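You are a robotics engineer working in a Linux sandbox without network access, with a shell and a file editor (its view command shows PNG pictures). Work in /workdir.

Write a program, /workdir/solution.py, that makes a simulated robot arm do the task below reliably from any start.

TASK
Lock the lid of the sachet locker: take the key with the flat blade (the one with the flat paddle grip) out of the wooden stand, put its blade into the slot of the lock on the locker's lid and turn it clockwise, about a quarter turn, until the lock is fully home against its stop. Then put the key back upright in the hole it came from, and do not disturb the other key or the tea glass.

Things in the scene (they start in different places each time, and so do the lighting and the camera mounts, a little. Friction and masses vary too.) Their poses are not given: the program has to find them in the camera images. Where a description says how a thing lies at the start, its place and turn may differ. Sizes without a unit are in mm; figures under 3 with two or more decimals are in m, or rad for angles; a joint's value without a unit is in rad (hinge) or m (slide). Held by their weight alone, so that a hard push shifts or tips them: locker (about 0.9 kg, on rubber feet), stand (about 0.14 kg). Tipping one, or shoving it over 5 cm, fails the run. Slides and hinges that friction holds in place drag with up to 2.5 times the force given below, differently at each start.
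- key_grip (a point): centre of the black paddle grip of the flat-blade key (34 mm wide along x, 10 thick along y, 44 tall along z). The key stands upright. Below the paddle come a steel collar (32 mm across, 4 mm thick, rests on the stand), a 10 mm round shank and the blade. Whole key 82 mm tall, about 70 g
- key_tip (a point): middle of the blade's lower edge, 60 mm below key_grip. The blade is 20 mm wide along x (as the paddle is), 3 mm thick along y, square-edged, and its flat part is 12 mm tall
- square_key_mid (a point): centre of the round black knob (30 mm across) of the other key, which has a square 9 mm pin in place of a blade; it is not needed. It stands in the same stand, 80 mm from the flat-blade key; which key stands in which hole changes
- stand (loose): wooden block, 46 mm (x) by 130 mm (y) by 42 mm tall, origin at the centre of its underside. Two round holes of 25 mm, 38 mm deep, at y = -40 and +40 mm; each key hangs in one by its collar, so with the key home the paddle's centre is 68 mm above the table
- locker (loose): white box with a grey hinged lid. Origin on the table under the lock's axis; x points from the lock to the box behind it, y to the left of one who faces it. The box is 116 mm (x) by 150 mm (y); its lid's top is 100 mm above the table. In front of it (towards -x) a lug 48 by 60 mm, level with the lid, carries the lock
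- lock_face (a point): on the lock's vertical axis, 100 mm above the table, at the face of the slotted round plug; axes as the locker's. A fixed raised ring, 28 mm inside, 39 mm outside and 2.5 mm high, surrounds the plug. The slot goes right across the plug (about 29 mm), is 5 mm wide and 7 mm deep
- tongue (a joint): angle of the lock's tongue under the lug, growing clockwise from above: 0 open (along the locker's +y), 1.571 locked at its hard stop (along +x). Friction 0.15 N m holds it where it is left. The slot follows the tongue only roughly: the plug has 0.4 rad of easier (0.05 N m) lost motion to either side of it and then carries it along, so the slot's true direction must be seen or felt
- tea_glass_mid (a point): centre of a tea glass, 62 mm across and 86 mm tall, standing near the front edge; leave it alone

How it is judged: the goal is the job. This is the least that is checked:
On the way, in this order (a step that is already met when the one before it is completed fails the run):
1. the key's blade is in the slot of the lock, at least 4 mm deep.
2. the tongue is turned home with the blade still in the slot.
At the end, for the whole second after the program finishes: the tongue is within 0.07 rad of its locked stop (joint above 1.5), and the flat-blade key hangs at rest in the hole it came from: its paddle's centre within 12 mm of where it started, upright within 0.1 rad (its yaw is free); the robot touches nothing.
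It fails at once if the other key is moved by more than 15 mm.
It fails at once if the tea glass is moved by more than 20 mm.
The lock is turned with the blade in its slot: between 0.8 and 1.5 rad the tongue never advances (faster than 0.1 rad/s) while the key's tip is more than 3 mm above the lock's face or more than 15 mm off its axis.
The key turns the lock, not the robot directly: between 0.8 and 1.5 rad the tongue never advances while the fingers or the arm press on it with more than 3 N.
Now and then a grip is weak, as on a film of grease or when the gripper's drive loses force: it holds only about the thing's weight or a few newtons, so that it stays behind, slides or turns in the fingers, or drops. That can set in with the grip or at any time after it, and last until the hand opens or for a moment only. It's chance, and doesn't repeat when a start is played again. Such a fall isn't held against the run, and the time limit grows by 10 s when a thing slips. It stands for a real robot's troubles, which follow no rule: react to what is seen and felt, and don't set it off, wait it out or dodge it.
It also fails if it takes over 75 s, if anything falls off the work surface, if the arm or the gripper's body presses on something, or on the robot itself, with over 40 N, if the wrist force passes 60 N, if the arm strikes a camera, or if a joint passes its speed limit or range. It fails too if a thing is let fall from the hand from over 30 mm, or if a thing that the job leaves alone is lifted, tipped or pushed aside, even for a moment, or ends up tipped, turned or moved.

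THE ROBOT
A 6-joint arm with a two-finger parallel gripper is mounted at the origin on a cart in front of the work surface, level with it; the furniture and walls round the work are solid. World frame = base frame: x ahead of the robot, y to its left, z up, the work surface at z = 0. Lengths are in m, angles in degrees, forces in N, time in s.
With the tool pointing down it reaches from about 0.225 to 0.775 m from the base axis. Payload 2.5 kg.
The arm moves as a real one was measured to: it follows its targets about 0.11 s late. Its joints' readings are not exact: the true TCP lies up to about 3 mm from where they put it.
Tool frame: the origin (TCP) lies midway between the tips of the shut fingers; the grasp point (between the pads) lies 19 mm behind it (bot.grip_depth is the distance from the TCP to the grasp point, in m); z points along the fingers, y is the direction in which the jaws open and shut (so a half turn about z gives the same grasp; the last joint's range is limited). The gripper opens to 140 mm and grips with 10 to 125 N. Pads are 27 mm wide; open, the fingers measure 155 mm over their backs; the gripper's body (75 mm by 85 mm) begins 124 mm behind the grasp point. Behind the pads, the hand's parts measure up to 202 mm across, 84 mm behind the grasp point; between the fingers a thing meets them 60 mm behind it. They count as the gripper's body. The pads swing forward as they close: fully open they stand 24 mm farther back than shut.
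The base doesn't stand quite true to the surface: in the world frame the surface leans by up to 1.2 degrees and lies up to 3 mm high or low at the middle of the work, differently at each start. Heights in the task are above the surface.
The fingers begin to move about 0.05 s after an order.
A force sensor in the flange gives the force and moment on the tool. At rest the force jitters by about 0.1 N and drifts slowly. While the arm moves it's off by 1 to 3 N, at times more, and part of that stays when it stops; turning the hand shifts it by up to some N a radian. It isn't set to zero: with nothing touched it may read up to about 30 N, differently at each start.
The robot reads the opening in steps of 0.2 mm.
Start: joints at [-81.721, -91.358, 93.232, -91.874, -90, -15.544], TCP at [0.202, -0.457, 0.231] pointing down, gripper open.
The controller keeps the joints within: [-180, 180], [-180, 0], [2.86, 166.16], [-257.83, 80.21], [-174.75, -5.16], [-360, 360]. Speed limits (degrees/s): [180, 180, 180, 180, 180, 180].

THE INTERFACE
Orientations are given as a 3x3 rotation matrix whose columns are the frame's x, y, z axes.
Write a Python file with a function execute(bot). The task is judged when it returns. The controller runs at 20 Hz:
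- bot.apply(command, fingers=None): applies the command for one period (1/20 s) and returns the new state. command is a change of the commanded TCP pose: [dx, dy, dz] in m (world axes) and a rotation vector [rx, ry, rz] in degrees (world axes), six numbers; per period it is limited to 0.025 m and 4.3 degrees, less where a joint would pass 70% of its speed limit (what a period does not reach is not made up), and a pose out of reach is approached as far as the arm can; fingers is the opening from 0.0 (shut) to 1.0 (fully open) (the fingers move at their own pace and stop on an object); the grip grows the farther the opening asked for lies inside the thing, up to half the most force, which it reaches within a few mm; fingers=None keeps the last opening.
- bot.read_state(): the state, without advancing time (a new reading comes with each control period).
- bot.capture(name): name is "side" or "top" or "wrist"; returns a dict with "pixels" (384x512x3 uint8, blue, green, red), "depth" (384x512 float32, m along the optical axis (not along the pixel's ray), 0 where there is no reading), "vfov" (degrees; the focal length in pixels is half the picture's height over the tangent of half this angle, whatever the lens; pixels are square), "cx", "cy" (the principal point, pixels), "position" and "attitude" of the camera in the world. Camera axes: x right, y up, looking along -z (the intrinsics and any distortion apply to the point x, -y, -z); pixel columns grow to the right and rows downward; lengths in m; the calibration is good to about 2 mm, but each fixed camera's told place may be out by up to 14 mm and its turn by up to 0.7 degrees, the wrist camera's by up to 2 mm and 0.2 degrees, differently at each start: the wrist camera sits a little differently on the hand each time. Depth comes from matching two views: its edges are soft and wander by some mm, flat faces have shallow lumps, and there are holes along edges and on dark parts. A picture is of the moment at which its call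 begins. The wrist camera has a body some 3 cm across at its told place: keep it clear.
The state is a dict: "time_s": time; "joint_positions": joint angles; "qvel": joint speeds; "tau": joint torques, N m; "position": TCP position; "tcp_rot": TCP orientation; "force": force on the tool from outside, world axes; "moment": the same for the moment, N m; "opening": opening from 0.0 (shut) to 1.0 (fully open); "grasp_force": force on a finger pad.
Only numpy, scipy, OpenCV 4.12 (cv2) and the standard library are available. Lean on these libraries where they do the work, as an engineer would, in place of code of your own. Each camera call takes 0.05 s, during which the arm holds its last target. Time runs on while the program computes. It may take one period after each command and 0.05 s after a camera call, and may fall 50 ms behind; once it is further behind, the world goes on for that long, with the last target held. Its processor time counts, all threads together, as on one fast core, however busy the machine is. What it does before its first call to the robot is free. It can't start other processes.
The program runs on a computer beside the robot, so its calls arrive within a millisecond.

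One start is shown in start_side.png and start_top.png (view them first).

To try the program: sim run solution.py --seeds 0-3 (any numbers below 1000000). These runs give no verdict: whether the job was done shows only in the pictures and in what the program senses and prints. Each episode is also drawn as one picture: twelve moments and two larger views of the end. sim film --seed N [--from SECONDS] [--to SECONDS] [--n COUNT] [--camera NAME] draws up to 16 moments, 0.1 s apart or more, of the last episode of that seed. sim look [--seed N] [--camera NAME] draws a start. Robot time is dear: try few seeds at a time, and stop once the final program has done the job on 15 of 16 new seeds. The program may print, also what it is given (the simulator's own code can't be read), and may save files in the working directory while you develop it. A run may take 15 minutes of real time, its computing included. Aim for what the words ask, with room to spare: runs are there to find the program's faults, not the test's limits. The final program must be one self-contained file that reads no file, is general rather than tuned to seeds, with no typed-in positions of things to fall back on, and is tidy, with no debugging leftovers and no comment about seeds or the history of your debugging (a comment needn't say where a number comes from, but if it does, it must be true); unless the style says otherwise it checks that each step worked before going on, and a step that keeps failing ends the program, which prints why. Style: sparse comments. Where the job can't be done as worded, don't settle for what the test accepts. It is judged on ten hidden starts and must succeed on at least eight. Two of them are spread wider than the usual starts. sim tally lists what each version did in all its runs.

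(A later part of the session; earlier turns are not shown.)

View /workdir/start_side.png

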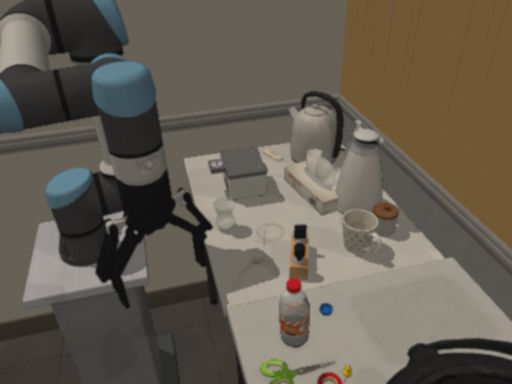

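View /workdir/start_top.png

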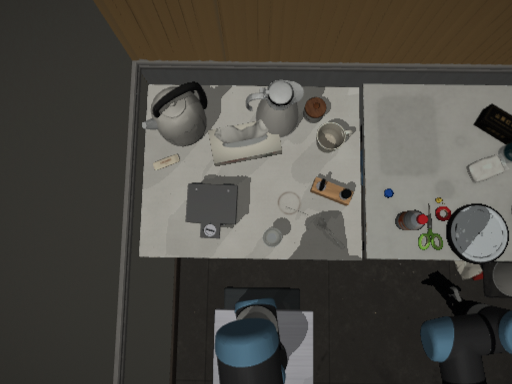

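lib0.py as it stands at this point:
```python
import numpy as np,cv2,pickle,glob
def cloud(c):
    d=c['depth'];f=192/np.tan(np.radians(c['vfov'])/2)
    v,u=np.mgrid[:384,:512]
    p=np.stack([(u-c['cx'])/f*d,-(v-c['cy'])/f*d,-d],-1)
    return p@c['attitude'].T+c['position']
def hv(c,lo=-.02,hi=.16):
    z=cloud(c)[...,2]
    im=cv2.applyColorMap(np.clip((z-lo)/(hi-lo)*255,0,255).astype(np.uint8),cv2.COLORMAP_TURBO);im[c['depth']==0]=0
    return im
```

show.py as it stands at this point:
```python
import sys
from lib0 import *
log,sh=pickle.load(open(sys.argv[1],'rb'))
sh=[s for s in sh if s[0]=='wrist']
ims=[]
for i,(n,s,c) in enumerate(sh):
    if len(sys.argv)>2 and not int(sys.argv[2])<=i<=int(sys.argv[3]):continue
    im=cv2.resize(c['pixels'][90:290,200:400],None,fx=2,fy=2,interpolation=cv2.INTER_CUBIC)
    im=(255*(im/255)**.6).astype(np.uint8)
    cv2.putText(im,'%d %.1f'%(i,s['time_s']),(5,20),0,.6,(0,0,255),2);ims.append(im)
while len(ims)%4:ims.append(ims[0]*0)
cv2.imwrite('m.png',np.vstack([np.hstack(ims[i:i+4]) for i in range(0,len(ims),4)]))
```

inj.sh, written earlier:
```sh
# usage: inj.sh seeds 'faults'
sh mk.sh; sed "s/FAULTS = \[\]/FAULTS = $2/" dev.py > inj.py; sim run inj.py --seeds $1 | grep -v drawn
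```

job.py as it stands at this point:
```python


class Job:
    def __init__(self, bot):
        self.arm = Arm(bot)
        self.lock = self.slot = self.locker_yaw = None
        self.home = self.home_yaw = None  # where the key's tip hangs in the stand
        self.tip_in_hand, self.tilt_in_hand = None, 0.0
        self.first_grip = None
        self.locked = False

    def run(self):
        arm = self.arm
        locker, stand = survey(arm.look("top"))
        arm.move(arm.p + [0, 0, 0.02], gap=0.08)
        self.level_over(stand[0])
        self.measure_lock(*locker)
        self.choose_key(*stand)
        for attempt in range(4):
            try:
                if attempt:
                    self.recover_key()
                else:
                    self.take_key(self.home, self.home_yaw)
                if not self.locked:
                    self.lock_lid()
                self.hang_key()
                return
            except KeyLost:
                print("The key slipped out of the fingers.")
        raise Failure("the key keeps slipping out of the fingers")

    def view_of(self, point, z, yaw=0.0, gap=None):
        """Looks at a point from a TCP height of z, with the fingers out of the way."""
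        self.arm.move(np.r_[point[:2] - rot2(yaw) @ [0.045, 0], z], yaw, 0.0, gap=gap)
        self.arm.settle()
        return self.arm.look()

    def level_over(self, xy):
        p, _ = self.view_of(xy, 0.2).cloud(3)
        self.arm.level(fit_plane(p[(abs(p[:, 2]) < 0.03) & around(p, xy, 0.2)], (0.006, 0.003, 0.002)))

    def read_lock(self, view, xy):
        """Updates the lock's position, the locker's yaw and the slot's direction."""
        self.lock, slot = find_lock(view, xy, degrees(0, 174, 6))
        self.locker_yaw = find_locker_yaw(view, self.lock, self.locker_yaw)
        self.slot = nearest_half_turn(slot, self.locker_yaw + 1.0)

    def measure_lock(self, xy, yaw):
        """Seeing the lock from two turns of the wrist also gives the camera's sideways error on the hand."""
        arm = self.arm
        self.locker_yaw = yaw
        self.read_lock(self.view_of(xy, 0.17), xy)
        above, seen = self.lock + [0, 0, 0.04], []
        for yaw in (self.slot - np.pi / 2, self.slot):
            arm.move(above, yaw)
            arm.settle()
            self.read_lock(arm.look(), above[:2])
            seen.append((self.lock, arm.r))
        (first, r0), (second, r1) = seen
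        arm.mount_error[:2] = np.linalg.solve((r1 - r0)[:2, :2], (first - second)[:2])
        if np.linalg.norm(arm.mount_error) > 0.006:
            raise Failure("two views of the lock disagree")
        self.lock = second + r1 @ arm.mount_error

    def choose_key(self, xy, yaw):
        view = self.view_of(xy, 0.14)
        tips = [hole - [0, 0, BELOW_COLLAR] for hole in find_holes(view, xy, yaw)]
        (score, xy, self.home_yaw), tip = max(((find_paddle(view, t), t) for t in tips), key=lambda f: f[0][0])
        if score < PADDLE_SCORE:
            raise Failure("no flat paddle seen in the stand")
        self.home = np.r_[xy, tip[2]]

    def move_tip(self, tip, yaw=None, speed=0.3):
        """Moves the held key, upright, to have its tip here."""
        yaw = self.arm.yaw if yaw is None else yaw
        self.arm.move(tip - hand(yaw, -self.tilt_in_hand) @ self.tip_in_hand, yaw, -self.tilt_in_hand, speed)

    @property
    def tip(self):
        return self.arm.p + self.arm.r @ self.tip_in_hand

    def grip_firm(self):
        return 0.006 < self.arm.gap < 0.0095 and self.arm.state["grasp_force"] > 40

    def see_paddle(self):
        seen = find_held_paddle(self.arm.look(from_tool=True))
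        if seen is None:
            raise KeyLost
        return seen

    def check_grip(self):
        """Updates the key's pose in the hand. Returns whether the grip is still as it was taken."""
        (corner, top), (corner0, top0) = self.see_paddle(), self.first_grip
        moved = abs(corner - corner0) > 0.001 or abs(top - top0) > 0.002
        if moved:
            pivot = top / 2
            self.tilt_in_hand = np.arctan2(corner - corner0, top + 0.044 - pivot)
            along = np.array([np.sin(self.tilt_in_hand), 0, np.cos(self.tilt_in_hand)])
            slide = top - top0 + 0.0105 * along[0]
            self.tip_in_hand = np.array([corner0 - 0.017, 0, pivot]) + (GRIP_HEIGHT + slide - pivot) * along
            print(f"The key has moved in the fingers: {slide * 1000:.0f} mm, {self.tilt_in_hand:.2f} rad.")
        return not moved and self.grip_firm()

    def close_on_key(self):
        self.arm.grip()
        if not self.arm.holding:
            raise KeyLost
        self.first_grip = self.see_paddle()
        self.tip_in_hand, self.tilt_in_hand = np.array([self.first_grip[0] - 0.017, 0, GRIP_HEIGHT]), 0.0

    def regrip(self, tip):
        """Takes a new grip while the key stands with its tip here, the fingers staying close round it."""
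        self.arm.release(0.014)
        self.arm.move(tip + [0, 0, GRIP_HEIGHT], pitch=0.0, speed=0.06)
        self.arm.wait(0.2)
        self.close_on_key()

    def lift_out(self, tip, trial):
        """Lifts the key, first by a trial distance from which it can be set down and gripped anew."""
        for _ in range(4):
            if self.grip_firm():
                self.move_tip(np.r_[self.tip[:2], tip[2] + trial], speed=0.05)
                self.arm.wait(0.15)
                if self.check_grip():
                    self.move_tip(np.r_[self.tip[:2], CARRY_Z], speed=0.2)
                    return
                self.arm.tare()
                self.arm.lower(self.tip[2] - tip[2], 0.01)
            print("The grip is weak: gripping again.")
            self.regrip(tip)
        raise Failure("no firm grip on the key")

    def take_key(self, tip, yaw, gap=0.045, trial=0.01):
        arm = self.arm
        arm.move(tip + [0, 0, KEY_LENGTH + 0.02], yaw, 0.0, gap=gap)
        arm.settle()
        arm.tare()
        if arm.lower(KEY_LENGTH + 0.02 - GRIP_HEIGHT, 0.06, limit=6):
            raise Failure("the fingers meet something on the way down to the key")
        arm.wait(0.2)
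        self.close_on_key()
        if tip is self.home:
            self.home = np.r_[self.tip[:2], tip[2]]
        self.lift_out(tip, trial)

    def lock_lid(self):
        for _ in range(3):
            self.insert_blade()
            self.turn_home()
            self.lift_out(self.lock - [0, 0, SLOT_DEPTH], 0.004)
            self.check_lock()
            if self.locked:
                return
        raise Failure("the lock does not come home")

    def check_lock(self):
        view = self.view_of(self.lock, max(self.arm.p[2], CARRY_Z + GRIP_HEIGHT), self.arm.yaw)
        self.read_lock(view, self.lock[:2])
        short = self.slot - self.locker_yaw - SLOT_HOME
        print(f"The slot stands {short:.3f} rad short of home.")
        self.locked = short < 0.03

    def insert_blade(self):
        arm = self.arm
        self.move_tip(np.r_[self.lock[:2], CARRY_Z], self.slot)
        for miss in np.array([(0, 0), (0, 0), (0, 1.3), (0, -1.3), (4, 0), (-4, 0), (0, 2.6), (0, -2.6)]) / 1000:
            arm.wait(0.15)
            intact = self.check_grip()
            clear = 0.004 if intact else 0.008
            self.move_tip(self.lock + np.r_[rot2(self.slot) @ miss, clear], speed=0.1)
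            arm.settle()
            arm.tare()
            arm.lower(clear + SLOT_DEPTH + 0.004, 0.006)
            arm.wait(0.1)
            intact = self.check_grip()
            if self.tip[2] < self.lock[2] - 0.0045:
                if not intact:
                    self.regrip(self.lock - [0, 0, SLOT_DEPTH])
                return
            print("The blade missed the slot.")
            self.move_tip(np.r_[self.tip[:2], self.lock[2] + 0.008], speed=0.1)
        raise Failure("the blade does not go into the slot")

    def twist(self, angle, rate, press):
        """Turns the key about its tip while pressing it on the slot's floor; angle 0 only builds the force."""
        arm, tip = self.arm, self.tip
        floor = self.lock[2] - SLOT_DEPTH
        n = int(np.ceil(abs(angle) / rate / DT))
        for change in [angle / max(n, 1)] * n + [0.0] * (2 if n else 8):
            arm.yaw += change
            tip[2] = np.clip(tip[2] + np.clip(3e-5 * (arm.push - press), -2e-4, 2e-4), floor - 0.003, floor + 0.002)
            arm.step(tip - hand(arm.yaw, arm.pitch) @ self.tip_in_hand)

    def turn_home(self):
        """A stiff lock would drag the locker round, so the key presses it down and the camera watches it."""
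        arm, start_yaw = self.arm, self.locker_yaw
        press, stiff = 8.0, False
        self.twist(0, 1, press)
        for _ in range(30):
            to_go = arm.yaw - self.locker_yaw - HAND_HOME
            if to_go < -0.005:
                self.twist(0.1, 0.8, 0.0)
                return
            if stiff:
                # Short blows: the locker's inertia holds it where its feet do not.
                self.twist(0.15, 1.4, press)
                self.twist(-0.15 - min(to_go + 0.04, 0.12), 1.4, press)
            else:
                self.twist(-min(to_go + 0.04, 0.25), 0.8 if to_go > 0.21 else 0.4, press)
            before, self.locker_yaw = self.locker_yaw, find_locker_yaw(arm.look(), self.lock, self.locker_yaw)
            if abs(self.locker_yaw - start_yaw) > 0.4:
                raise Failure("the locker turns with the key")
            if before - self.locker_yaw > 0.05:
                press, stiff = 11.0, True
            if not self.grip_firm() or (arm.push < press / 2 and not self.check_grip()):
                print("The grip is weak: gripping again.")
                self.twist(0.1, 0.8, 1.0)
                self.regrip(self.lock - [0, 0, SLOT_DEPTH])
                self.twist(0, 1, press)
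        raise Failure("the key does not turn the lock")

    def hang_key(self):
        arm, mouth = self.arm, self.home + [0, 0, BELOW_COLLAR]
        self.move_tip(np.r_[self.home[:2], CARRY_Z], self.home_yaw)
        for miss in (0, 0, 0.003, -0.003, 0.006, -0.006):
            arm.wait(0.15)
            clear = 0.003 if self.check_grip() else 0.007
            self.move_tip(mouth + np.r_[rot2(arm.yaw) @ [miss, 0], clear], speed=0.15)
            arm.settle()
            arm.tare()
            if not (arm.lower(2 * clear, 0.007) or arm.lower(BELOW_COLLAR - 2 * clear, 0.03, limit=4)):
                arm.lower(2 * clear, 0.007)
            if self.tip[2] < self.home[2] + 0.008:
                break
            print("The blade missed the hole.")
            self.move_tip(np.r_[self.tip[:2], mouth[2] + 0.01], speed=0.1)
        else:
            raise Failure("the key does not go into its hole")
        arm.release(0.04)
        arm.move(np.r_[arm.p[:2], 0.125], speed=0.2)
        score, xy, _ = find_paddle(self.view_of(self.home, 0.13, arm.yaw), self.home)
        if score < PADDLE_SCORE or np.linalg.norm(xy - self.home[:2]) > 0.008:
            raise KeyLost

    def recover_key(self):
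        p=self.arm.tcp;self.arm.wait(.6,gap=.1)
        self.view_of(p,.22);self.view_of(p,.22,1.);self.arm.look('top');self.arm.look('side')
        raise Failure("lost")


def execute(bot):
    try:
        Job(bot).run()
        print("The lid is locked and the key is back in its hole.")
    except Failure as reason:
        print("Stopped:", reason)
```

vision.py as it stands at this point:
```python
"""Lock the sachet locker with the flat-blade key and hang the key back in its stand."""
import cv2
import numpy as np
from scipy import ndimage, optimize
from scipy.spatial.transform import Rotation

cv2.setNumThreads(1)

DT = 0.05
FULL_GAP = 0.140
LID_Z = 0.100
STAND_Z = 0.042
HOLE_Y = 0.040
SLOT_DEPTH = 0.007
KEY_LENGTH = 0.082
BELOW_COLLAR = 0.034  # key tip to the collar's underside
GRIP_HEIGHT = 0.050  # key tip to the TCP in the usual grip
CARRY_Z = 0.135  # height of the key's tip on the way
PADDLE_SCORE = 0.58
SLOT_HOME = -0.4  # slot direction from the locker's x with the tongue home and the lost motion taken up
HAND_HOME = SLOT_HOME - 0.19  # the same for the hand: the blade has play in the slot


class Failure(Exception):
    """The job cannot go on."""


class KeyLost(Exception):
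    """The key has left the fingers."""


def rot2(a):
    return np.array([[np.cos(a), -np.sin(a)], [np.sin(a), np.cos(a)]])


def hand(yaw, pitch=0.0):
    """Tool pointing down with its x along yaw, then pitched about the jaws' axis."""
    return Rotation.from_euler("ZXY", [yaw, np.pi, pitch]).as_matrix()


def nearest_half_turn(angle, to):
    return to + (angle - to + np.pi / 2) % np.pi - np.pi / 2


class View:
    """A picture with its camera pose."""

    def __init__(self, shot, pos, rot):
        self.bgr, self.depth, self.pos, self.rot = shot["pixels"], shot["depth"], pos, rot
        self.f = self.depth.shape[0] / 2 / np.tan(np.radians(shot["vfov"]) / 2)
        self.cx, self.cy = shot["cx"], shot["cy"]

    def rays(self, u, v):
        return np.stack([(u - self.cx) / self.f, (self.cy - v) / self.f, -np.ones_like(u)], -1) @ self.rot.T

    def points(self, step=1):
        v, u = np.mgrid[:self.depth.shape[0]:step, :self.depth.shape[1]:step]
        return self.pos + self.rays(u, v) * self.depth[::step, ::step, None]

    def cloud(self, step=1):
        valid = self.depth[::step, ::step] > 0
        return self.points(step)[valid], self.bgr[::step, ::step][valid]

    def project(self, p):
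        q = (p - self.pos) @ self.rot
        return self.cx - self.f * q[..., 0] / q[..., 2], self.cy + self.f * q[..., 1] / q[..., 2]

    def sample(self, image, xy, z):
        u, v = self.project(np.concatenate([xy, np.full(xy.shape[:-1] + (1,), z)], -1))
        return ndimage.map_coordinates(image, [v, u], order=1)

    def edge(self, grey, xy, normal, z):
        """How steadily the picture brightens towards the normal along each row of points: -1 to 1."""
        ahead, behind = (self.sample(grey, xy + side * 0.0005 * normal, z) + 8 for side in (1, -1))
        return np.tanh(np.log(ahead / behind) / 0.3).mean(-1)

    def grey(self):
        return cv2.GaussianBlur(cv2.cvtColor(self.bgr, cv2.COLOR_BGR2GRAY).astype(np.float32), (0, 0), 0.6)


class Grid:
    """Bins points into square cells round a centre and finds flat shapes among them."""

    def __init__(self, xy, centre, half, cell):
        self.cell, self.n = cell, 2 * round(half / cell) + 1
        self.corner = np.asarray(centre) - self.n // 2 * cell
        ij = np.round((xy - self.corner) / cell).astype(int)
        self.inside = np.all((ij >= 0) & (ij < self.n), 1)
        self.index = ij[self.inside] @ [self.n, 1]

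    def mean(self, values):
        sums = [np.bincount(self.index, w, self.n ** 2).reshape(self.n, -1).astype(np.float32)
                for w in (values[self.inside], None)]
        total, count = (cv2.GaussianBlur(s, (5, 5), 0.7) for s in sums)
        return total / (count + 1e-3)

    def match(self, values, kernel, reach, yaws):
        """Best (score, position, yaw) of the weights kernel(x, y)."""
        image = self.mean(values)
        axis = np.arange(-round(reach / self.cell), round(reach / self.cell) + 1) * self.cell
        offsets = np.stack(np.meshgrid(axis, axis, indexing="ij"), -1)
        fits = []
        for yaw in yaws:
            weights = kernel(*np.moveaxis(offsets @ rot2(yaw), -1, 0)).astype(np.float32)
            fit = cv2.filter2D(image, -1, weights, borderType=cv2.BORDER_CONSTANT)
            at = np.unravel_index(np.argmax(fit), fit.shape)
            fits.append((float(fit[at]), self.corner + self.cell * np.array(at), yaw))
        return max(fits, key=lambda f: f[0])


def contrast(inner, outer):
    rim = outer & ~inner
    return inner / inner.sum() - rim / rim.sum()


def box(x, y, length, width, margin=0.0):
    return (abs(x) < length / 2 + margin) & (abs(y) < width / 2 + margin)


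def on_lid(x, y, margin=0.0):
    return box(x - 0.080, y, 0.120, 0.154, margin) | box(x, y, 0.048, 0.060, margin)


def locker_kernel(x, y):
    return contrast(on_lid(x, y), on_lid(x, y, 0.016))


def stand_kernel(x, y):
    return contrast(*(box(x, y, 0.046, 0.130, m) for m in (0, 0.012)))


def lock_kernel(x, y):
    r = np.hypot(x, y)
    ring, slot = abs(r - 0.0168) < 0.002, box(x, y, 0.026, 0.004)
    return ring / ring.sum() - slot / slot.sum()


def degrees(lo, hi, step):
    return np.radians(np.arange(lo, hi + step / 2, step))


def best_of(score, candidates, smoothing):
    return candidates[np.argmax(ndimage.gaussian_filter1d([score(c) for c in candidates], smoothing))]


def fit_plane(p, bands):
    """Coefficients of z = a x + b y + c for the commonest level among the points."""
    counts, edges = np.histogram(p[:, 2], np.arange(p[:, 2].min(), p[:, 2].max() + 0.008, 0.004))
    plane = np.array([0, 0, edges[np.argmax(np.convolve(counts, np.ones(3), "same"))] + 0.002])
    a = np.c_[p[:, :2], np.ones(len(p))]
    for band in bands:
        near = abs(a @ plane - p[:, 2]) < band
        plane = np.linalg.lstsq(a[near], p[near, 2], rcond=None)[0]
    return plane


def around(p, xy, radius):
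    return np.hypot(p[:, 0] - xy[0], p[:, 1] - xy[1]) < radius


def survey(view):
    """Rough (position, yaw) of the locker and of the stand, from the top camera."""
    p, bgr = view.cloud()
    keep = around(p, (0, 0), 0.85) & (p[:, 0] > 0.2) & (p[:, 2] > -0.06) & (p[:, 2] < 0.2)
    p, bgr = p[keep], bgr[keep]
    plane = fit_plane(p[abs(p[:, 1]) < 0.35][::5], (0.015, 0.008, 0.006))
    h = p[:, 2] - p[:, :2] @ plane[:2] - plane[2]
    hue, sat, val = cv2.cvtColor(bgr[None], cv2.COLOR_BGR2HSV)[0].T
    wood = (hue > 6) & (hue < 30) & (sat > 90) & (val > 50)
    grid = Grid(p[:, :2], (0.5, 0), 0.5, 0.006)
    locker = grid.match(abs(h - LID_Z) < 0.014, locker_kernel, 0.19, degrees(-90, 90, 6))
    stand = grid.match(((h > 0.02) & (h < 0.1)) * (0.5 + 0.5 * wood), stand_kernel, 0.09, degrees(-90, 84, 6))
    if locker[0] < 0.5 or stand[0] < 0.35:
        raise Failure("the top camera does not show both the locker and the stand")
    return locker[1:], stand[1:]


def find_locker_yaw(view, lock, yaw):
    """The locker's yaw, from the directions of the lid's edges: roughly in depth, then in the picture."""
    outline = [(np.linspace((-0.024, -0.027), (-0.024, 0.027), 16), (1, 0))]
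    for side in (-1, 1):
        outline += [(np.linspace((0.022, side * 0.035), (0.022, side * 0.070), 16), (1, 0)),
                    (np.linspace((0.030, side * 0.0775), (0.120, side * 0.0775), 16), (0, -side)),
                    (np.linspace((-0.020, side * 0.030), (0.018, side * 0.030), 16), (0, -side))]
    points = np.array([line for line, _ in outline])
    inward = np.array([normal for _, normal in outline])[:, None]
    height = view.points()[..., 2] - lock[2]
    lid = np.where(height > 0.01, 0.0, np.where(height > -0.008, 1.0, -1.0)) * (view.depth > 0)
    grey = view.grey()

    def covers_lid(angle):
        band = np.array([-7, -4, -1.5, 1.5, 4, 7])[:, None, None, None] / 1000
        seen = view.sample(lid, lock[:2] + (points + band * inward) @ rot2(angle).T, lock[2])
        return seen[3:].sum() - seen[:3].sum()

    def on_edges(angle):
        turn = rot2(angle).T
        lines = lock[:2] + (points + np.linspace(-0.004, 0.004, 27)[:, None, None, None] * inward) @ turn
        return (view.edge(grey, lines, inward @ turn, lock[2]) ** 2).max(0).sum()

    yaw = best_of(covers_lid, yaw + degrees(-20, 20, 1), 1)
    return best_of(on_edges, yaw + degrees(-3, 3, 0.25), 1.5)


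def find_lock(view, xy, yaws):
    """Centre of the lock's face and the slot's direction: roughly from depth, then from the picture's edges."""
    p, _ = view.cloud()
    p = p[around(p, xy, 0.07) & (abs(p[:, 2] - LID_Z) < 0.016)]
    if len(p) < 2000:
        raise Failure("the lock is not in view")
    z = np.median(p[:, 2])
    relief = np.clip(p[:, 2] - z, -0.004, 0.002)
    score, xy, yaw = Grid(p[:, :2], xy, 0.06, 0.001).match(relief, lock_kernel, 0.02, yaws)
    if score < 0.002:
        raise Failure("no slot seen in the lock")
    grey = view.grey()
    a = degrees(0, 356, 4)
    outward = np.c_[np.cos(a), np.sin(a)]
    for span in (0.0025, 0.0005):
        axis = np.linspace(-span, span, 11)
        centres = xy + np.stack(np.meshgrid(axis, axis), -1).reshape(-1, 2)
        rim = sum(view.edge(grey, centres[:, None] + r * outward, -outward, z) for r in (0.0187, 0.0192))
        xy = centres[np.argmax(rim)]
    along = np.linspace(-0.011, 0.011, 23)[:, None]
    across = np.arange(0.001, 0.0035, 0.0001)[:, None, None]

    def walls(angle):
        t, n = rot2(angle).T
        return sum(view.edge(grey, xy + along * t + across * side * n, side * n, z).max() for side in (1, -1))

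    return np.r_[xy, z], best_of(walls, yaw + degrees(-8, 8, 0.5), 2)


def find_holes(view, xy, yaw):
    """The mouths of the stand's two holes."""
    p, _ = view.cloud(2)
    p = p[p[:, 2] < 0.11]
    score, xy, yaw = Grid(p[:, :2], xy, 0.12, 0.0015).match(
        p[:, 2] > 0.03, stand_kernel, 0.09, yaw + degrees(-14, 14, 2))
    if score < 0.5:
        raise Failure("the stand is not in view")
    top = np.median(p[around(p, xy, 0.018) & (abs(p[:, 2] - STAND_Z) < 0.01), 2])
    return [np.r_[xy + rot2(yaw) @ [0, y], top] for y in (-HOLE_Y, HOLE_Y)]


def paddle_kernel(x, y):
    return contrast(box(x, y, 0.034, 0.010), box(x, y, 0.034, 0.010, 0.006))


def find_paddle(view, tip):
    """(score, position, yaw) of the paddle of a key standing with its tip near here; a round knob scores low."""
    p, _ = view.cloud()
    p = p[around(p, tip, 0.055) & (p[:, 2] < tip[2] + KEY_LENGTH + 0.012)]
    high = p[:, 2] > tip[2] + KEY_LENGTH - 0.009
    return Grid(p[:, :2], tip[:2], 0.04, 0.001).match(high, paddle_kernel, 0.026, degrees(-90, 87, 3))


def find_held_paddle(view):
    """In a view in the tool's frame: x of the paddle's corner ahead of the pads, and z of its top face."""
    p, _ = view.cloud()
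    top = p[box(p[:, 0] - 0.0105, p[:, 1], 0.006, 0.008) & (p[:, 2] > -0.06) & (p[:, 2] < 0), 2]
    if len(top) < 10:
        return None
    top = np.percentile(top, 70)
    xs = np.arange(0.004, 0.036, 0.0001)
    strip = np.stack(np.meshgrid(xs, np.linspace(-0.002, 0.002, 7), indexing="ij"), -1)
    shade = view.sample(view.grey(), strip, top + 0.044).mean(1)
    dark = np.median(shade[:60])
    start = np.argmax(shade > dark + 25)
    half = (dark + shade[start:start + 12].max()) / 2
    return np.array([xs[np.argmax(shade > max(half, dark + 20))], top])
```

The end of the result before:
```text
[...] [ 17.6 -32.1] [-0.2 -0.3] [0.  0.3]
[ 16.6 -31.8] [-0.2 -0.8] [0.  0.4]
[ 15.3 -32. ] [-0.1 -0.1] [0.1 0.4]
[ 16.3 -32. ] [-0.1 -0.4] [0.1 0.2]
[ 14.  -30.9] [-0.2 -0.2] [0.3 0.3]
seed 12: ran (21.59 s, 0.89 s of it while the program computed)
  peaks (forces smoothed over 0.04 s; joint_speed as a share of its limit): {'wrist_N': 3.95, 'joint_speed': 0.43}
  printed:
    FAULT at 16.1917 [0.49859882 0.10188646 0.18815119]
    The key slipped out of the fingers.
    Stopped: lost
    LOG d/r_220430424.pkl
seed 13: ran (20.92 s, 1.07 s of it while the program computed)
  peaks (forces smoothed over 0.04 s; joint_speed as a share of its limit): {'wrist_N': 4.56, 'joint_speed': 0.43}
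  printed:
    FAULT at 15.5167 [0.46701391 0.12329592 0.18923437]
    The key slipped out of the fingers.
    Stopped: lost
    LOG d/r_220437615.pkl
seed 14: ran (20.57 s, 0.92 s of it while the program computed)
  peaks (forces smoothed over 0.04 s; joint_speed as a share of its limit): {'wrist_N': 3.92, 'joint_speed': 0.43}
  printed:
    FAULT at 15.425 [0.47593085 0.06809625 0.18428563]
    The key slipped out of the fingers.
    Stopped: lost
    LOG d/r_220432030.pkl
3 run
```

```bash
cd /workdir; python3 -c "
from lib0 import *
rows=[]
for f in ('d/r_220430424.pkl','d/r_220437615.pkl','d/r_220432030.pkl'):
    log,sh=pickle.load(open(f,'rb'))
    rows.append(np.hstack([sh[-4][2]['pixels'],hv(sh[-4][2],-.01,.13),sh[-3][2]['pixels']]))
cv2.imwrite('m.png',np.vstack(rows))"; ls
```

View /workdir/m.png

```text
base.py
d
dev.py
e0.py
e1.py
e2.py
inj.py
inj.sh
job.py
job0.py
job1.py
job_main.py
lib0.py
m.png
m0.png
m1.png
m2.png
mk.sh
motion.py
pics
plot.py
rev.py
show.py
solution.py
start_side.png
start_top.png
t1.py
t2.py
t3.py
t4.py
t5.py
t6.py
t7.py
vision.py
wrap.py
```

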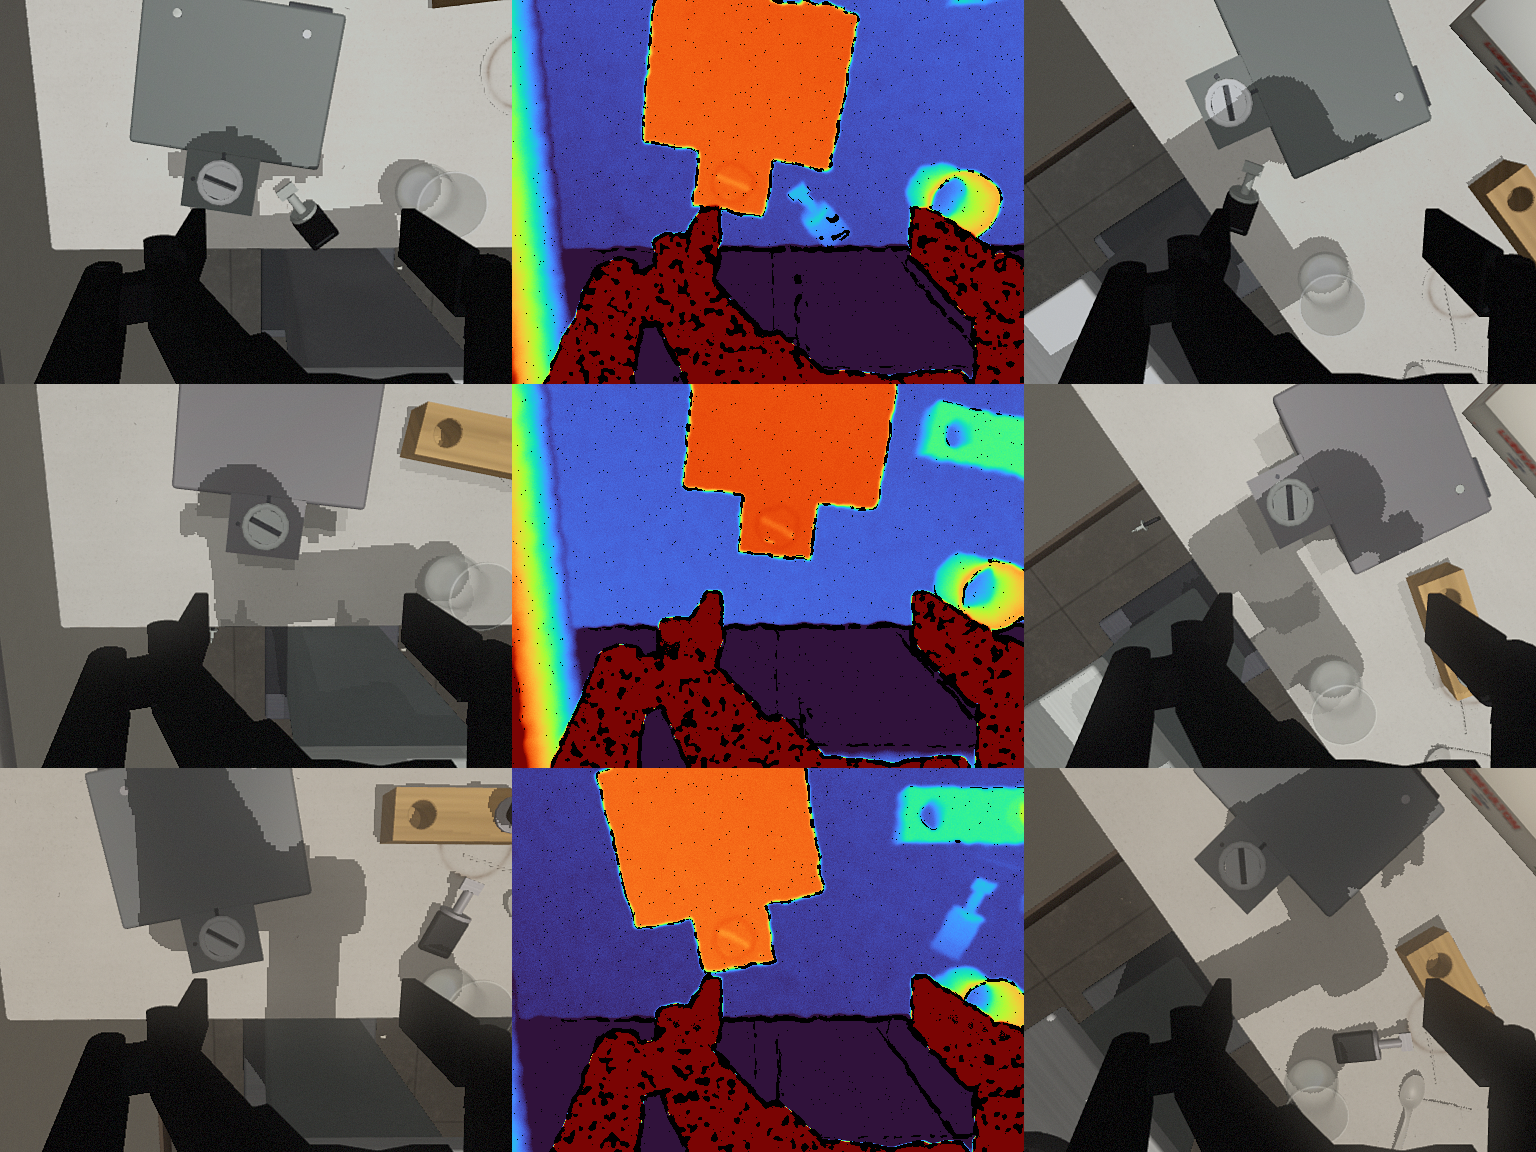

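```bash
cd /workdir; cp job_main.py job.py; cat >> vision.py <<'E'


def lying_key_kernel(x, y):
    """Seen from above, with the origin at the collar and x towards the blade."""
    def outline(m):
        return box(x + 0.021, y, 0.047, 0.034, m) | box(x - 0.013, y, 0.026, 0.010, m) | box(x - 0.029, y, 0.012, 0.020, m)
    return contrast(outline(0), outline(0.008))


def find_lying_key(view, support):
    """(collar's centre, heading, rise) of a key lying at the support's height, or None."""
    p, bgr = view.cloud()
    keep = (p[:, 2] > support - 0.12) & (p[:, 2] < support + 0.1)
    p, shade = p[keep] - [0, 0, support], bgr[keep].mean(1)
    low = (p[:, 2] > 0.005) & (p[:, 2] < 0.036)
    dark = low & (shade < 0.5 * np.percentile(shade, 75))
    score, xy, _ = Grid(p[:, :2], view.pos[:2], 0.3, 0.004).match(
        dark, lambda x, y: contrast(box(x, y, 0.044, 0.034), box(x, y, 0.044, 0.034, 0.008)), 0.04, degrees(0, 165, 15))
    if score < 0.4:
        return None
    _, xy, heading = Grid(p[:, :2], xy, 0.08, 0.002).match(low, lying_key_kernel, 0.06, degrees(0, 350, 10))
    score, xy, heading = Grid(p[:, :2], xy, 0.06, 0.001).match(low, lying_key_kernel, 0.06, heading + degrees(-8, 8, 2))
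    blade = p[around(p, xy + rot2(heading) @ [0.028, 0], 0.004), 2]
    if score < 0.55 or len(blade) < 5:
        return None
    rise = np.arctan2(np.median(blade) - 0.017, 0.028)
    return np.r_[xy, support + 0.016], heading, np.clip(rise, -0.4, 0.25)


def hand_is_clear(obstacles, p, r):
    """Whether the hand, a little open, can come straight down to this pose."""
    for height in np.arange(0, 0.13, 0.015):
        x, y, z = ((obstacles - p - [0, 0, height]) @ r).T
        hit = (box(x, y, 0.034, 0.084) & (z < 0.003) & (z > -0.07)
               | box(x, y, 0.05, 0.15) & (z < -0.07) & (z > -0.15)
               | box(x, y, 0.11, 0.11) & (z < -0.135) & (z > -0.42)
               | box(x - 0.066, y + 0.025, 0.06, 0.06) & (abs(z + 0.224) < 0.035))
        if hit.sum() > 5:
            return False
    return True
E
cat > t8.py <<'E'
import pickle,time
from vision import *
np.set_printoptions(precision=4,suppress=True)
ims=[]
for f in ('d/r_220430424.pkl','d/r_220437615.pkl','d/r_220432030.pkl'):
    log,sh=pickle.load(open(f,'rb'))
    for i in(-4,-3):
        c=sh[i][2];v=View(c,c['position'],c['attitude']);p,_=v.cloud(3);pl=fit_plane(p[abs(p[:,2])<.03],(.006,.003,.002))
        n=np.r_[-pl[:2],1];A=Rotation.from_rotvec(np.cross([0,0,1],n)).as_matrix()
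        v=View(c,(c['position']-[0,0,pl[2]])@A,A.T@c['attitude'])
        t=time.time();r=find_lying_key(v,0.);print(r,find_lying_key(v,.1),time.time()-t)
        im=v.bgr.copy()
        if r:
            ax=np.r_[rot2(r[1])@[np.cos(r[2]),0],np.sin(r[2])]
            for s in(-.046,0,.036):cv2.circle(im,tuple(int(round(a)) for a in v.project(r[0]+s*ax)),2,(0,0,255),-1)
        ims.append(im)
cv2.imwrite('m.png',np.hstack([np.vstack(ims[i:i+2]) for i in(0,4)]))
E
python3 t8.py
```

View /workdir/m.png

```text
(array([0.3592, 0.1432, 0.016 ]), np.float64(0.6981317007977318), np.float64(0.25)) None 0.7497389316558838
(array([0.3595, 0.1422, 0.016 ]), np.float64(0.6981317007977318), np.float64(0.25)) None 0.8321497440338135
None None 1.1564106941223145
None None 0.4919707775115967
(array([ 0.4301, -0.0654,  0.016 ]), np.float64(5.82939970166106), np.float64(0.20697554549808772)) None 1.263446569442749
(array([ 0.4297, -0.0649,  0.016 ]), np.float64(5.864306286700947), np.float64(0.2216922537504178)) None 1.2997949123382568
```

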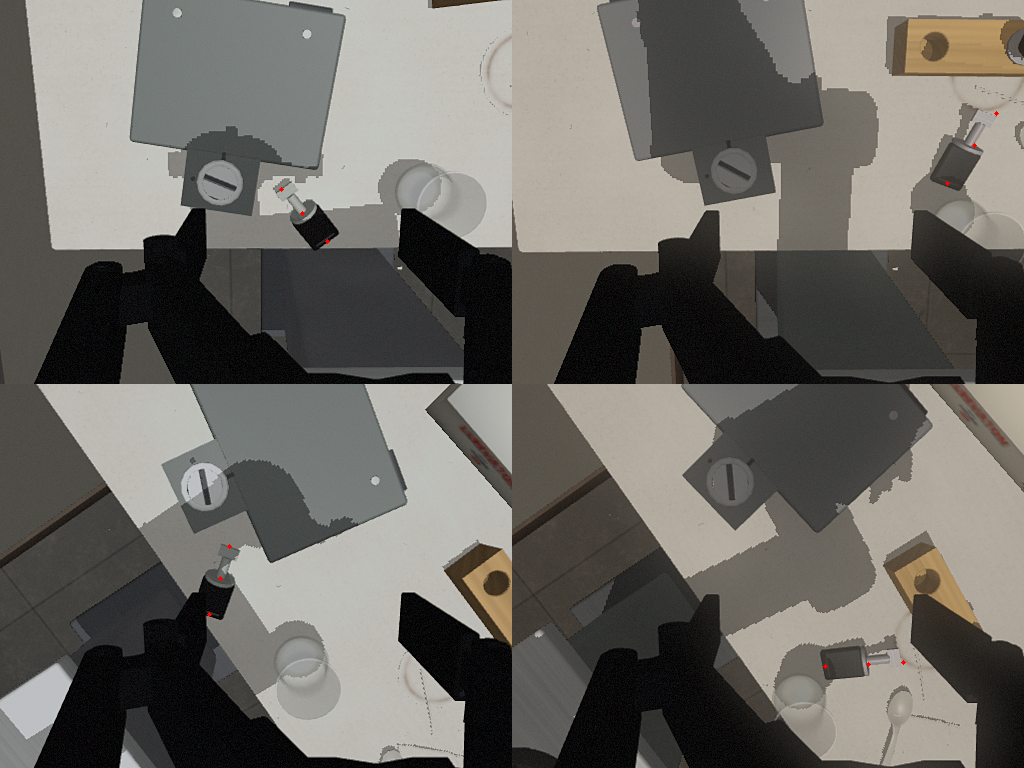

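```bash
cd /workdir; python3 - <<'E'
s=open('job.py').read()
s=s.replace('''        self.home = self.home_yaw = None  # where the key's tip hangs in the stand
        self.tip_in_hand, self.tilt_in_hand = None, 0.0
        self.first_grip = None
''','''        self.stand = None
        self.home = self.home_yaw = None  # where the key's tip hangs in the stand
        self.tip_in_hand, self.tilt_in_hand = None, 0.0
        self.first_grip = None  # the paddle as seen when gripped by its faces; None when held by its edges
''')
a=s.index("        locker, stand = survey");b=s.index("    def view_of")
s=s[:a]+'''        locker, self.stand = survey(arm.look("top"))
        arm.move(arm.p + [0, 0, 0.02], gap=0.08)
        self.level_over(self.stand[0])
        self.measure_lock(*locker)
        self.choose_key()
        for attempt in range(4):
            try:
                if attempt:
                    self.recover_key()
                else:
                    self.close_over(self.home, self.home_yaw)
                    self.home[:2] = self.tip[:2]
                    self.lift_out(self.home)
                if not self.locked:
                    self.lock_lid()
                if arm.holding:
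                    self.hang_key(self.home_yaw)
                return
            except KeyLost:
                print("The key has slipped out of the fingers.")
        raise Failure("the key keeps slipping out of the fingers")

'''+s[b:]
s=s.replace('''    def choose_key(self, xy, yaw):
        view = self.view_of(xy, 0.14)
        tips = [hole - [0, 0, BELOW_COLLAR] for hole in find_holes(view, xy, yaw)]
''','''    def choose_key(self):
        view = self.view_of(self.stand[0], 0.14)
        tips = [hole - [0, 0, BELOW_COLLAR] for hole in find_holes(view, *self.stand)]
''')
a=s.index("    def see_paddle");b=s.index("        moved = abs")
s=s[:a]+'''    def check_grip(self):
        """Updates the key's pose in the hand. Returns whether the grip is still as it was taken."""
        if self.first_grip is None:
            return False
        corner0, top0 = self.first_grip
        corner, top = find_held_paddle(self.arm.look(from_tool=True)) or (corner0, -0.003)
'''+s[b:]
s=s.replace('''        if not self.arm.holding:
            raise KeyLost
        self.first_grip = self.see_paddle()
''','''        self.first_grip = find_held_paddle(self.arm.look(from_tool=True))
        if not self.arm.holding or self.first_grip is None:
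            raise KeyLost
''')
s=s.replace("def lift_out(self, tip, trial):","def lift_out(self, tip, trial=0.01):")
a=s.index("    def take_key");b=s.index("    def lock_lid")
s=s[:a]+'''    def close_over(self, tip, yaw, gap=0.045):
        """Grips the paddle of the key that stands with its tip here."""
        arm = self.arm
        arm.move(tip + [0, 0, KEY_LENGTH + 0.02], yaw, 0.0, gap=gap)
        arm.settle()
        arm.tare()
        if arm.lower(KEY_LENGTH + 0.02 - GRIP_HEIGHT, 0.06, limit=6):
            raise Failure("the fingers meet something on the way down to the key")
        arm.wait(0.2)
        self.close_on_key()

'''+s[b:]
s=s.replace("self.lock - [0, 0, SLOT_DEPTH]","self.slot_floor").replace("floor = self.lock[2] - SLOT_DEPTH","floor = self.slot_floor[2]")
s=s.replace('''    def grip_firm''','''    @property
    def slot_floor(self):
        return self.lock - [0, 0, SLOT_DEPTH]

    def grip_firm''')
a=s.index("    def hang_key");b=s.index("def execute")
s=s[:a]+'''    def hang_key(self, yaw):
        """Lowers the key into its hole, lets go, and returns the position and yaw it is then seen in."""
        arm, mouth = self.arm, self.home + [0, 0, BELOW_COLLAR]
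        self.move_tip(np.r_[self.home[:2], CARRY_Z], yaw)
        blade = rot2(yaw)[:, 1 if self.first_grip is None else 0]
        for miss in (0, 0, 0.003, -0.003, 0.006, -0.006):
            arm.wait(0.15)
            clear = 0.003 if self.check_grip() else 0.006
            self.move_tip(mouth + np.r_[miss * blade, clear], speed=0.15)
            arm.settle()
            arm.tare()
            if not (arm.lower(2 * clear, 0.007) or arm.lower(BELOW_COLLAR - 2 * clear, 0.03, limit=4)):
                arm.lower(2 * clear, 0.007)
            self.check_grip()
            if self.tip[2] < self.home[2] + 0.008:
                break
            print("The blade missed the hole.")
            self.move_tip(np.r_[self.tip[:2], mouth[2] + 0.01], speed=0.1)
        else:
            raise Failure("the key does not go into its hole")
        arm.release(arm.gap + 0.025)
        arm.move(np.r_[arm.p[:2], 0.13], speed=0.2)
        seen = self.standing_key(self.home)
        if seen is None or np.linalg.norm(seen[0] - self.home[:2]) > 0.008:
            raise KeyLost
        return seen

    def standing_key(self, tip):
        view = self.view_of(tip, tip[2] + 0.125, np.clip(self.arm.yaw, -0.7, 0.7))
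        score, xy, yaw = find_paddle(view, tip)
        return (xy, yaw) if score > PADDLE_SCORE else None

    def recover_key(self):
        """Finds the lost key. Ends with it in the hand, or in its hole if the lid is locked already."""
        arm, lost_at = self.arm, self.arm.tcp
        arm.release(0.06)
        arm.move(np.r_[arm.p[:2], 0.22])
        near_lock, near_home = (np.linalg.norm((lost_at - p)[:2]) < 0.06 for p in (self.lock, self.home))
        in_slot = self.standing_key(self.slot_floor) if near_lock else None
        if in_slot:
            # The key may lean across the slot: the closing jaws stand it up.
            xy, yaw = in_slot
            along = rot2(yaw)[:, 0]
            tip = self.slot_floor + np.r_[along * np.clip((xy - self.lock[:2]) @ along, -0.004, 0.004), 0]
            self.close_over(tip, nearest_half_turn(yaw, self.locker_yaw + 0.6), gap=0.07)
            self.lift_out(self.slot_floor, 0.004)
        else:
            xy, yaw = (near_home and self.standing_key(self.home)) or self.hang_key(self.pick_up_key(lost_at))
            if np.linalg.norm(xy - self.home[:2]) > 0.008:
                raise Failure("the key stands beside its hole")
            if self.locked:
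                return
            self.home_yaw = yaw
            self.close_over(np.r_[xy, self.home[2]], yaw)
            self.lift_out(self.home)
        self.check_lock()

    def search_key(self, lost_at):
        self.arm.wait(DT, gap=0.12)
        midway = (self.lock + self.home) / 2
        for place in (lost_at, midway + [-0.08, 0, 0], midway + [0.08, 0, 0]):
            view = self.view_of(place, 0.25)
            for support in (0.0, self.lock[2]):
                found = find_lying_key(view, support)
                if found:
                    return find_lying_key(self.view_of(found[0], 0.22), support) or found
        raise Failure("the dropped key is nowhere to be seen")

    def pick_up_key(self, lost_at):
        """Takes the lying key by the paddle's edges. The hand leans one way for that, and the other way to
        bring the key upright. Returns a yaw at which it has room to do so at the stand."""
        arm = self.arm
        collar, heading, rise = self.search_key(lost_at)
        points = np.vstack([arm.look().cloud(2)[0], self.view_of(self.home, 0.25).cloud(2)[0]])
        support = collar[2] - 0.016
        own = around(points, collar, 0.055) & (points[:, 2] < support + 0.036)
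        obstacles = points[~own & (points[:, 2] > 0.012) & (points[:, 2] < 0.18)]
        axis = np.r_[rot2(heading) @ [np.cos(rise), 0], np.sin(rise)]
        tcp = collar - 0.016 * axis
        tcp[2] = max(tcp[2], support + 0.0125)
        yaw = (heading + np.pi + 3.5) % (2 * np.pi) - 3.5
        for lean, stand_yaw in product(degrees(25, 55, 10)[[2, 3, 1, 0]], degrees(0, 150, 30)[[2, 3, 1, 4, 0, 5]]):
            r = hand(yaw, -lean)
            self.tip_in_hand, self.tilt_in_hand = (collar + 0.036 * axis - tcp) @ r, lean - rise - np.pi / 2
            r_stand = hand(stand_yaw, -self.tilt_in_hand)
            if (hand_is_clear(obstacles[obstacles[:, 2] > support + 0.006], tcp, r)
                    and hand_is_clear(obstacles[obstacles[:, 2] > STAND_Z + 0.008],
                                      self.home - r_stand @ self.tip_in_hand, r_stand)):
                break
        else:
            raise Failure("there is no room for the hand to pick up the dropped key")
        arm.move(np.r_[tcp[:2], 0.2], yaw, -lean, gap=0.055)
        arm.move(tcp + [0, 0, 0.035], speed=0.2)
        arm.settle()
        arm.tare()
        arm.lower(0.035, 0.025, limit=5)
        arm.wait(0.15)
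        arm.grip()
        self.first_grip = None
        if not 0.028 < arm.gap < 0.037:
            raise KeyLost
        arm.move(np.r_[tcp[:2], 0.19], speed=0.2)
        return stand_yaw


'''+s[b:]
s=s.replace("product(degrees(25, 55, 10)[[2, 3, 1, 0]], degrees(0, 150, 30)[[2, 3, 1, 4, 0, 5]])","product(np.radians([45, 35, 25]), np.radians([60, 90, 30, 120, -60, -90]))")
open('job.py','w').write(s)
s=open('vision.py').read()
s=s.replace('''"""
import cv2''','''"""
from itertools import product

import cv2''',1)
s=s.replace("return np.array([xs[np.argmax(shade > max(half, dark + 20))], top])","return xs[np.argmax(shade > max(half, dark + 20))], top")
open('vision.py','w').write(s)
E
sh inj.sh 15-17 '[(1.75,13,4)]'
```

```text
seed 15: ran (19.23 s, 1.13 s of it while the program computed)
  peaks (forces smoothed over 0.04 s; joint_speed as a share of its limit): {'wrist_N': 4.0, 'joint_speed': 0.4}
  printed:
    FAULT at 15.6417 [ 0.51639268 -0.19642692  0.16586356]
    The key has slipped out of the fingers.
    Stopped: the key stands beside its hole
    LOG d/r_220883069.pkl
seed 16: ran (43.18 s, 1.53 s of it while the program computed)
  peaks (forces smoothed over 0.04 s; joint_speed as a share of its limit): {'wrist_N': 8.1, 'joint_speed': 0.6}
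  printed:
    FAULT at 15.2667 [ 0.44038689 -0.02202113  0.18166413]
    The key has slipped out of the fingers.
    The slot stands 1.892 rad short of home.
    The slot stands 0.003 rad short of home.
    The lid is locked and the key is back in its hole.
    LOG d/r_220952447.pkl
seed 17: ran (44.22 s, 1.52 s of it while the program computed)
  peaks (forces smoothed over 0.04 s; joint_speed as a share of its limit): {'wrist_N': 9.3, 'joint_speed': 0.4}
  printed:
    FAULT at 15.475 [ 0.53769276 -0.05293688  0.17804357]
    The key has slipped out of the fingers.
    The slot stands 2.032 rad short of home.
    The slot stands -0.001 rad short of home.
    The lid is locked and the key is back in its hole.
    LOG d/r_220937122.pkl
3 run
```

```bash
cd /workdir; python3 show.py d/r_220883069.pkl 4 12
```

View /workdir/m.png

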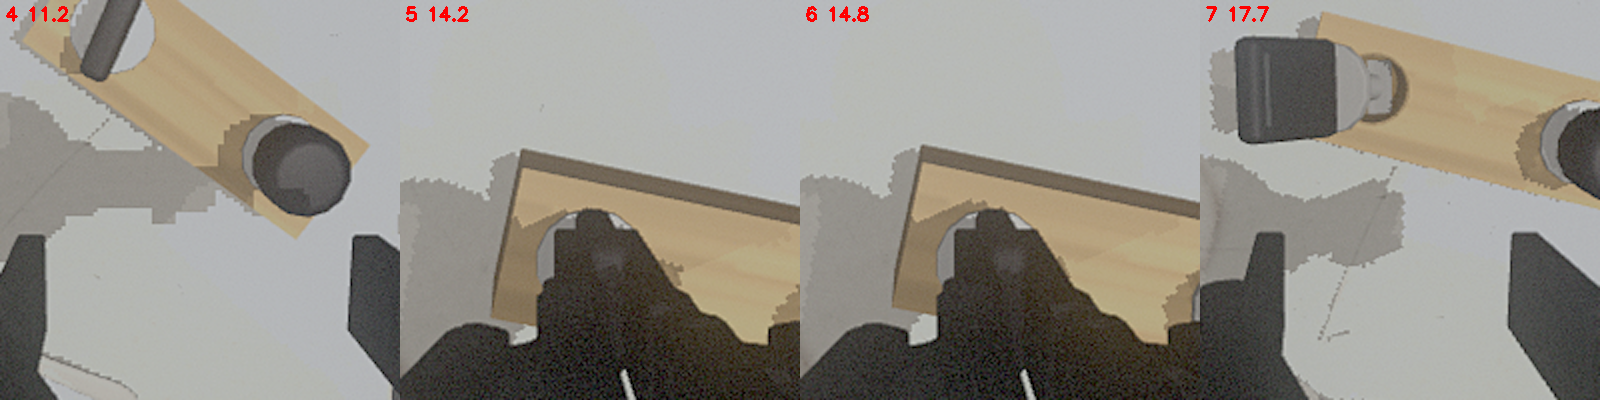

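```bash
cd /workdir; python3 - <<'E'
s=open('job.py').read()
s=s.replace('''            if np.linalg.norm(xy - self.home[:2]) > 0.008:
                raise Failure("the key stands beside its hole")
''','''            if np.linalg.norm(xy - self.home[:2]) > 0.008:
                xy, yaw = self.nudge_upright(yaw)
''')
s=s.replace('''    def search_key''','''    def nudge_upright(self, yaw):
        """A key that leans in the hole's mouth drops home when the jaws close loosely round it."""
        arm = self.arm
        arm.move(self.home + [0, 0, 0.135], yaw, gap=0.095)
        arm.settle()
        arm.tare()
        if not arm.lower(0.06, 0.05, limit=4):
            for gap in np.arange(0.095, 0.015, -0.003):
                arm.step(gap=gap)
            arm.wait(0.3)
        arm.move(self.home + [0, 0, 0.135], speed=0.15, gap=0.06)
        seen = self.standing_key(self.home)
        if seen is None or np.linalg.norm(seen[0] - self.home[:2]) > 0.008:
            raise KeyLost
        return seen

    def search_key''')
s=s.replace('''        seen = self.standing_key(self.home)
        if seen is None or np.linalg.norm(seen[0] - self.home[:2]) > 0.008:
            raise KeyLost
        return seen
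''','''        return self.check_key_home()
''')
s=s.replace('''    def standing_key''','''    def check_key_home(self):
        seen = self.standing_key(self.home)
        if seen is None or np.linalg.norm(seen[0] - self.home[:2]) > 0.008:
            raise KeyLost
        return seen

    def standing_key''')
s=s.replace("np.linalg.norm((lost_at - p)[:2]) < 0.06","np.linalg.norm((lost_at - p)[:2]) < 0.08")
open('job.py','w').write(s)
E
sh inj.sh 15 '[(1.75,13,4)]'; sh inj.sh 16-18 '[(2.2,13,4)]'
```

```text
seed 15: ran (45.22 s, 1.07 s of it while the program computed)
  peaks (forces smoothed over 0.04 s; joint_speed as a share of its limit): {'wrist_N': 9.13, 'joint_speed': 0.42}
  printed:
    FAULT at 15.4 [ 0.51641944 -0.1965403   0.17197156]
    The key has slipped out of the fingers.
    The slot stands 1.766 rad short of home.
    The slot stands -0.006 rad short of home.
    The lid is locked and the key is back in its hole.
    LOG d/r_221140975.pkl
1 run
seed 16: ran (21.94 s, 0.99 s of it while the program computed)
  peaks (forces smoothed over 0.04 s; joint_speed as a share of its limit): {'wrist_N': 5.08, 'joint_speed': 0.4}
  printed:
    FAULT at 15.55 [0.43480731 0.01098943 0.19141633]
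    The key has slipped out of the fingers.
    Stopped: there is no room for the hand to pick up the dropped key
    LOG d/r_221234445.pkl
seed 17: ran (22.82 s, 0.97 s of it while the program computed)
  peaks (forces smoothed over 0.04 s; joint_speed as a share of its limit): {'wrist_N': 3.93, 'joint_speed': 0.44}
  printed:
    FAULT at 15.4167 [ 0.52834644 -0.03686347  0.18826639]
    The key has slipped out of the fingers.
    Stopped: there is no room for the hand to pick up the dropped key
    LOG d/r_221232113.pkl
seed 18: ran (22.42 s, 1.43 s of it while the program computed)
  peaks (forces smoothed over 0.04 s; joint_speed as a share of its limit): {'wrist_N': 4.33, 'joint_speed': 0.4}
  printed:
    FAULT at 16.3167 [ 0.5311902  -0.02342778  0.19248493]
    The key has slipped out of the fingers.
    Stopped: there is no room for the hand to pick up the dropped key
    LOG d/r_221231784.pkl
3 run
```

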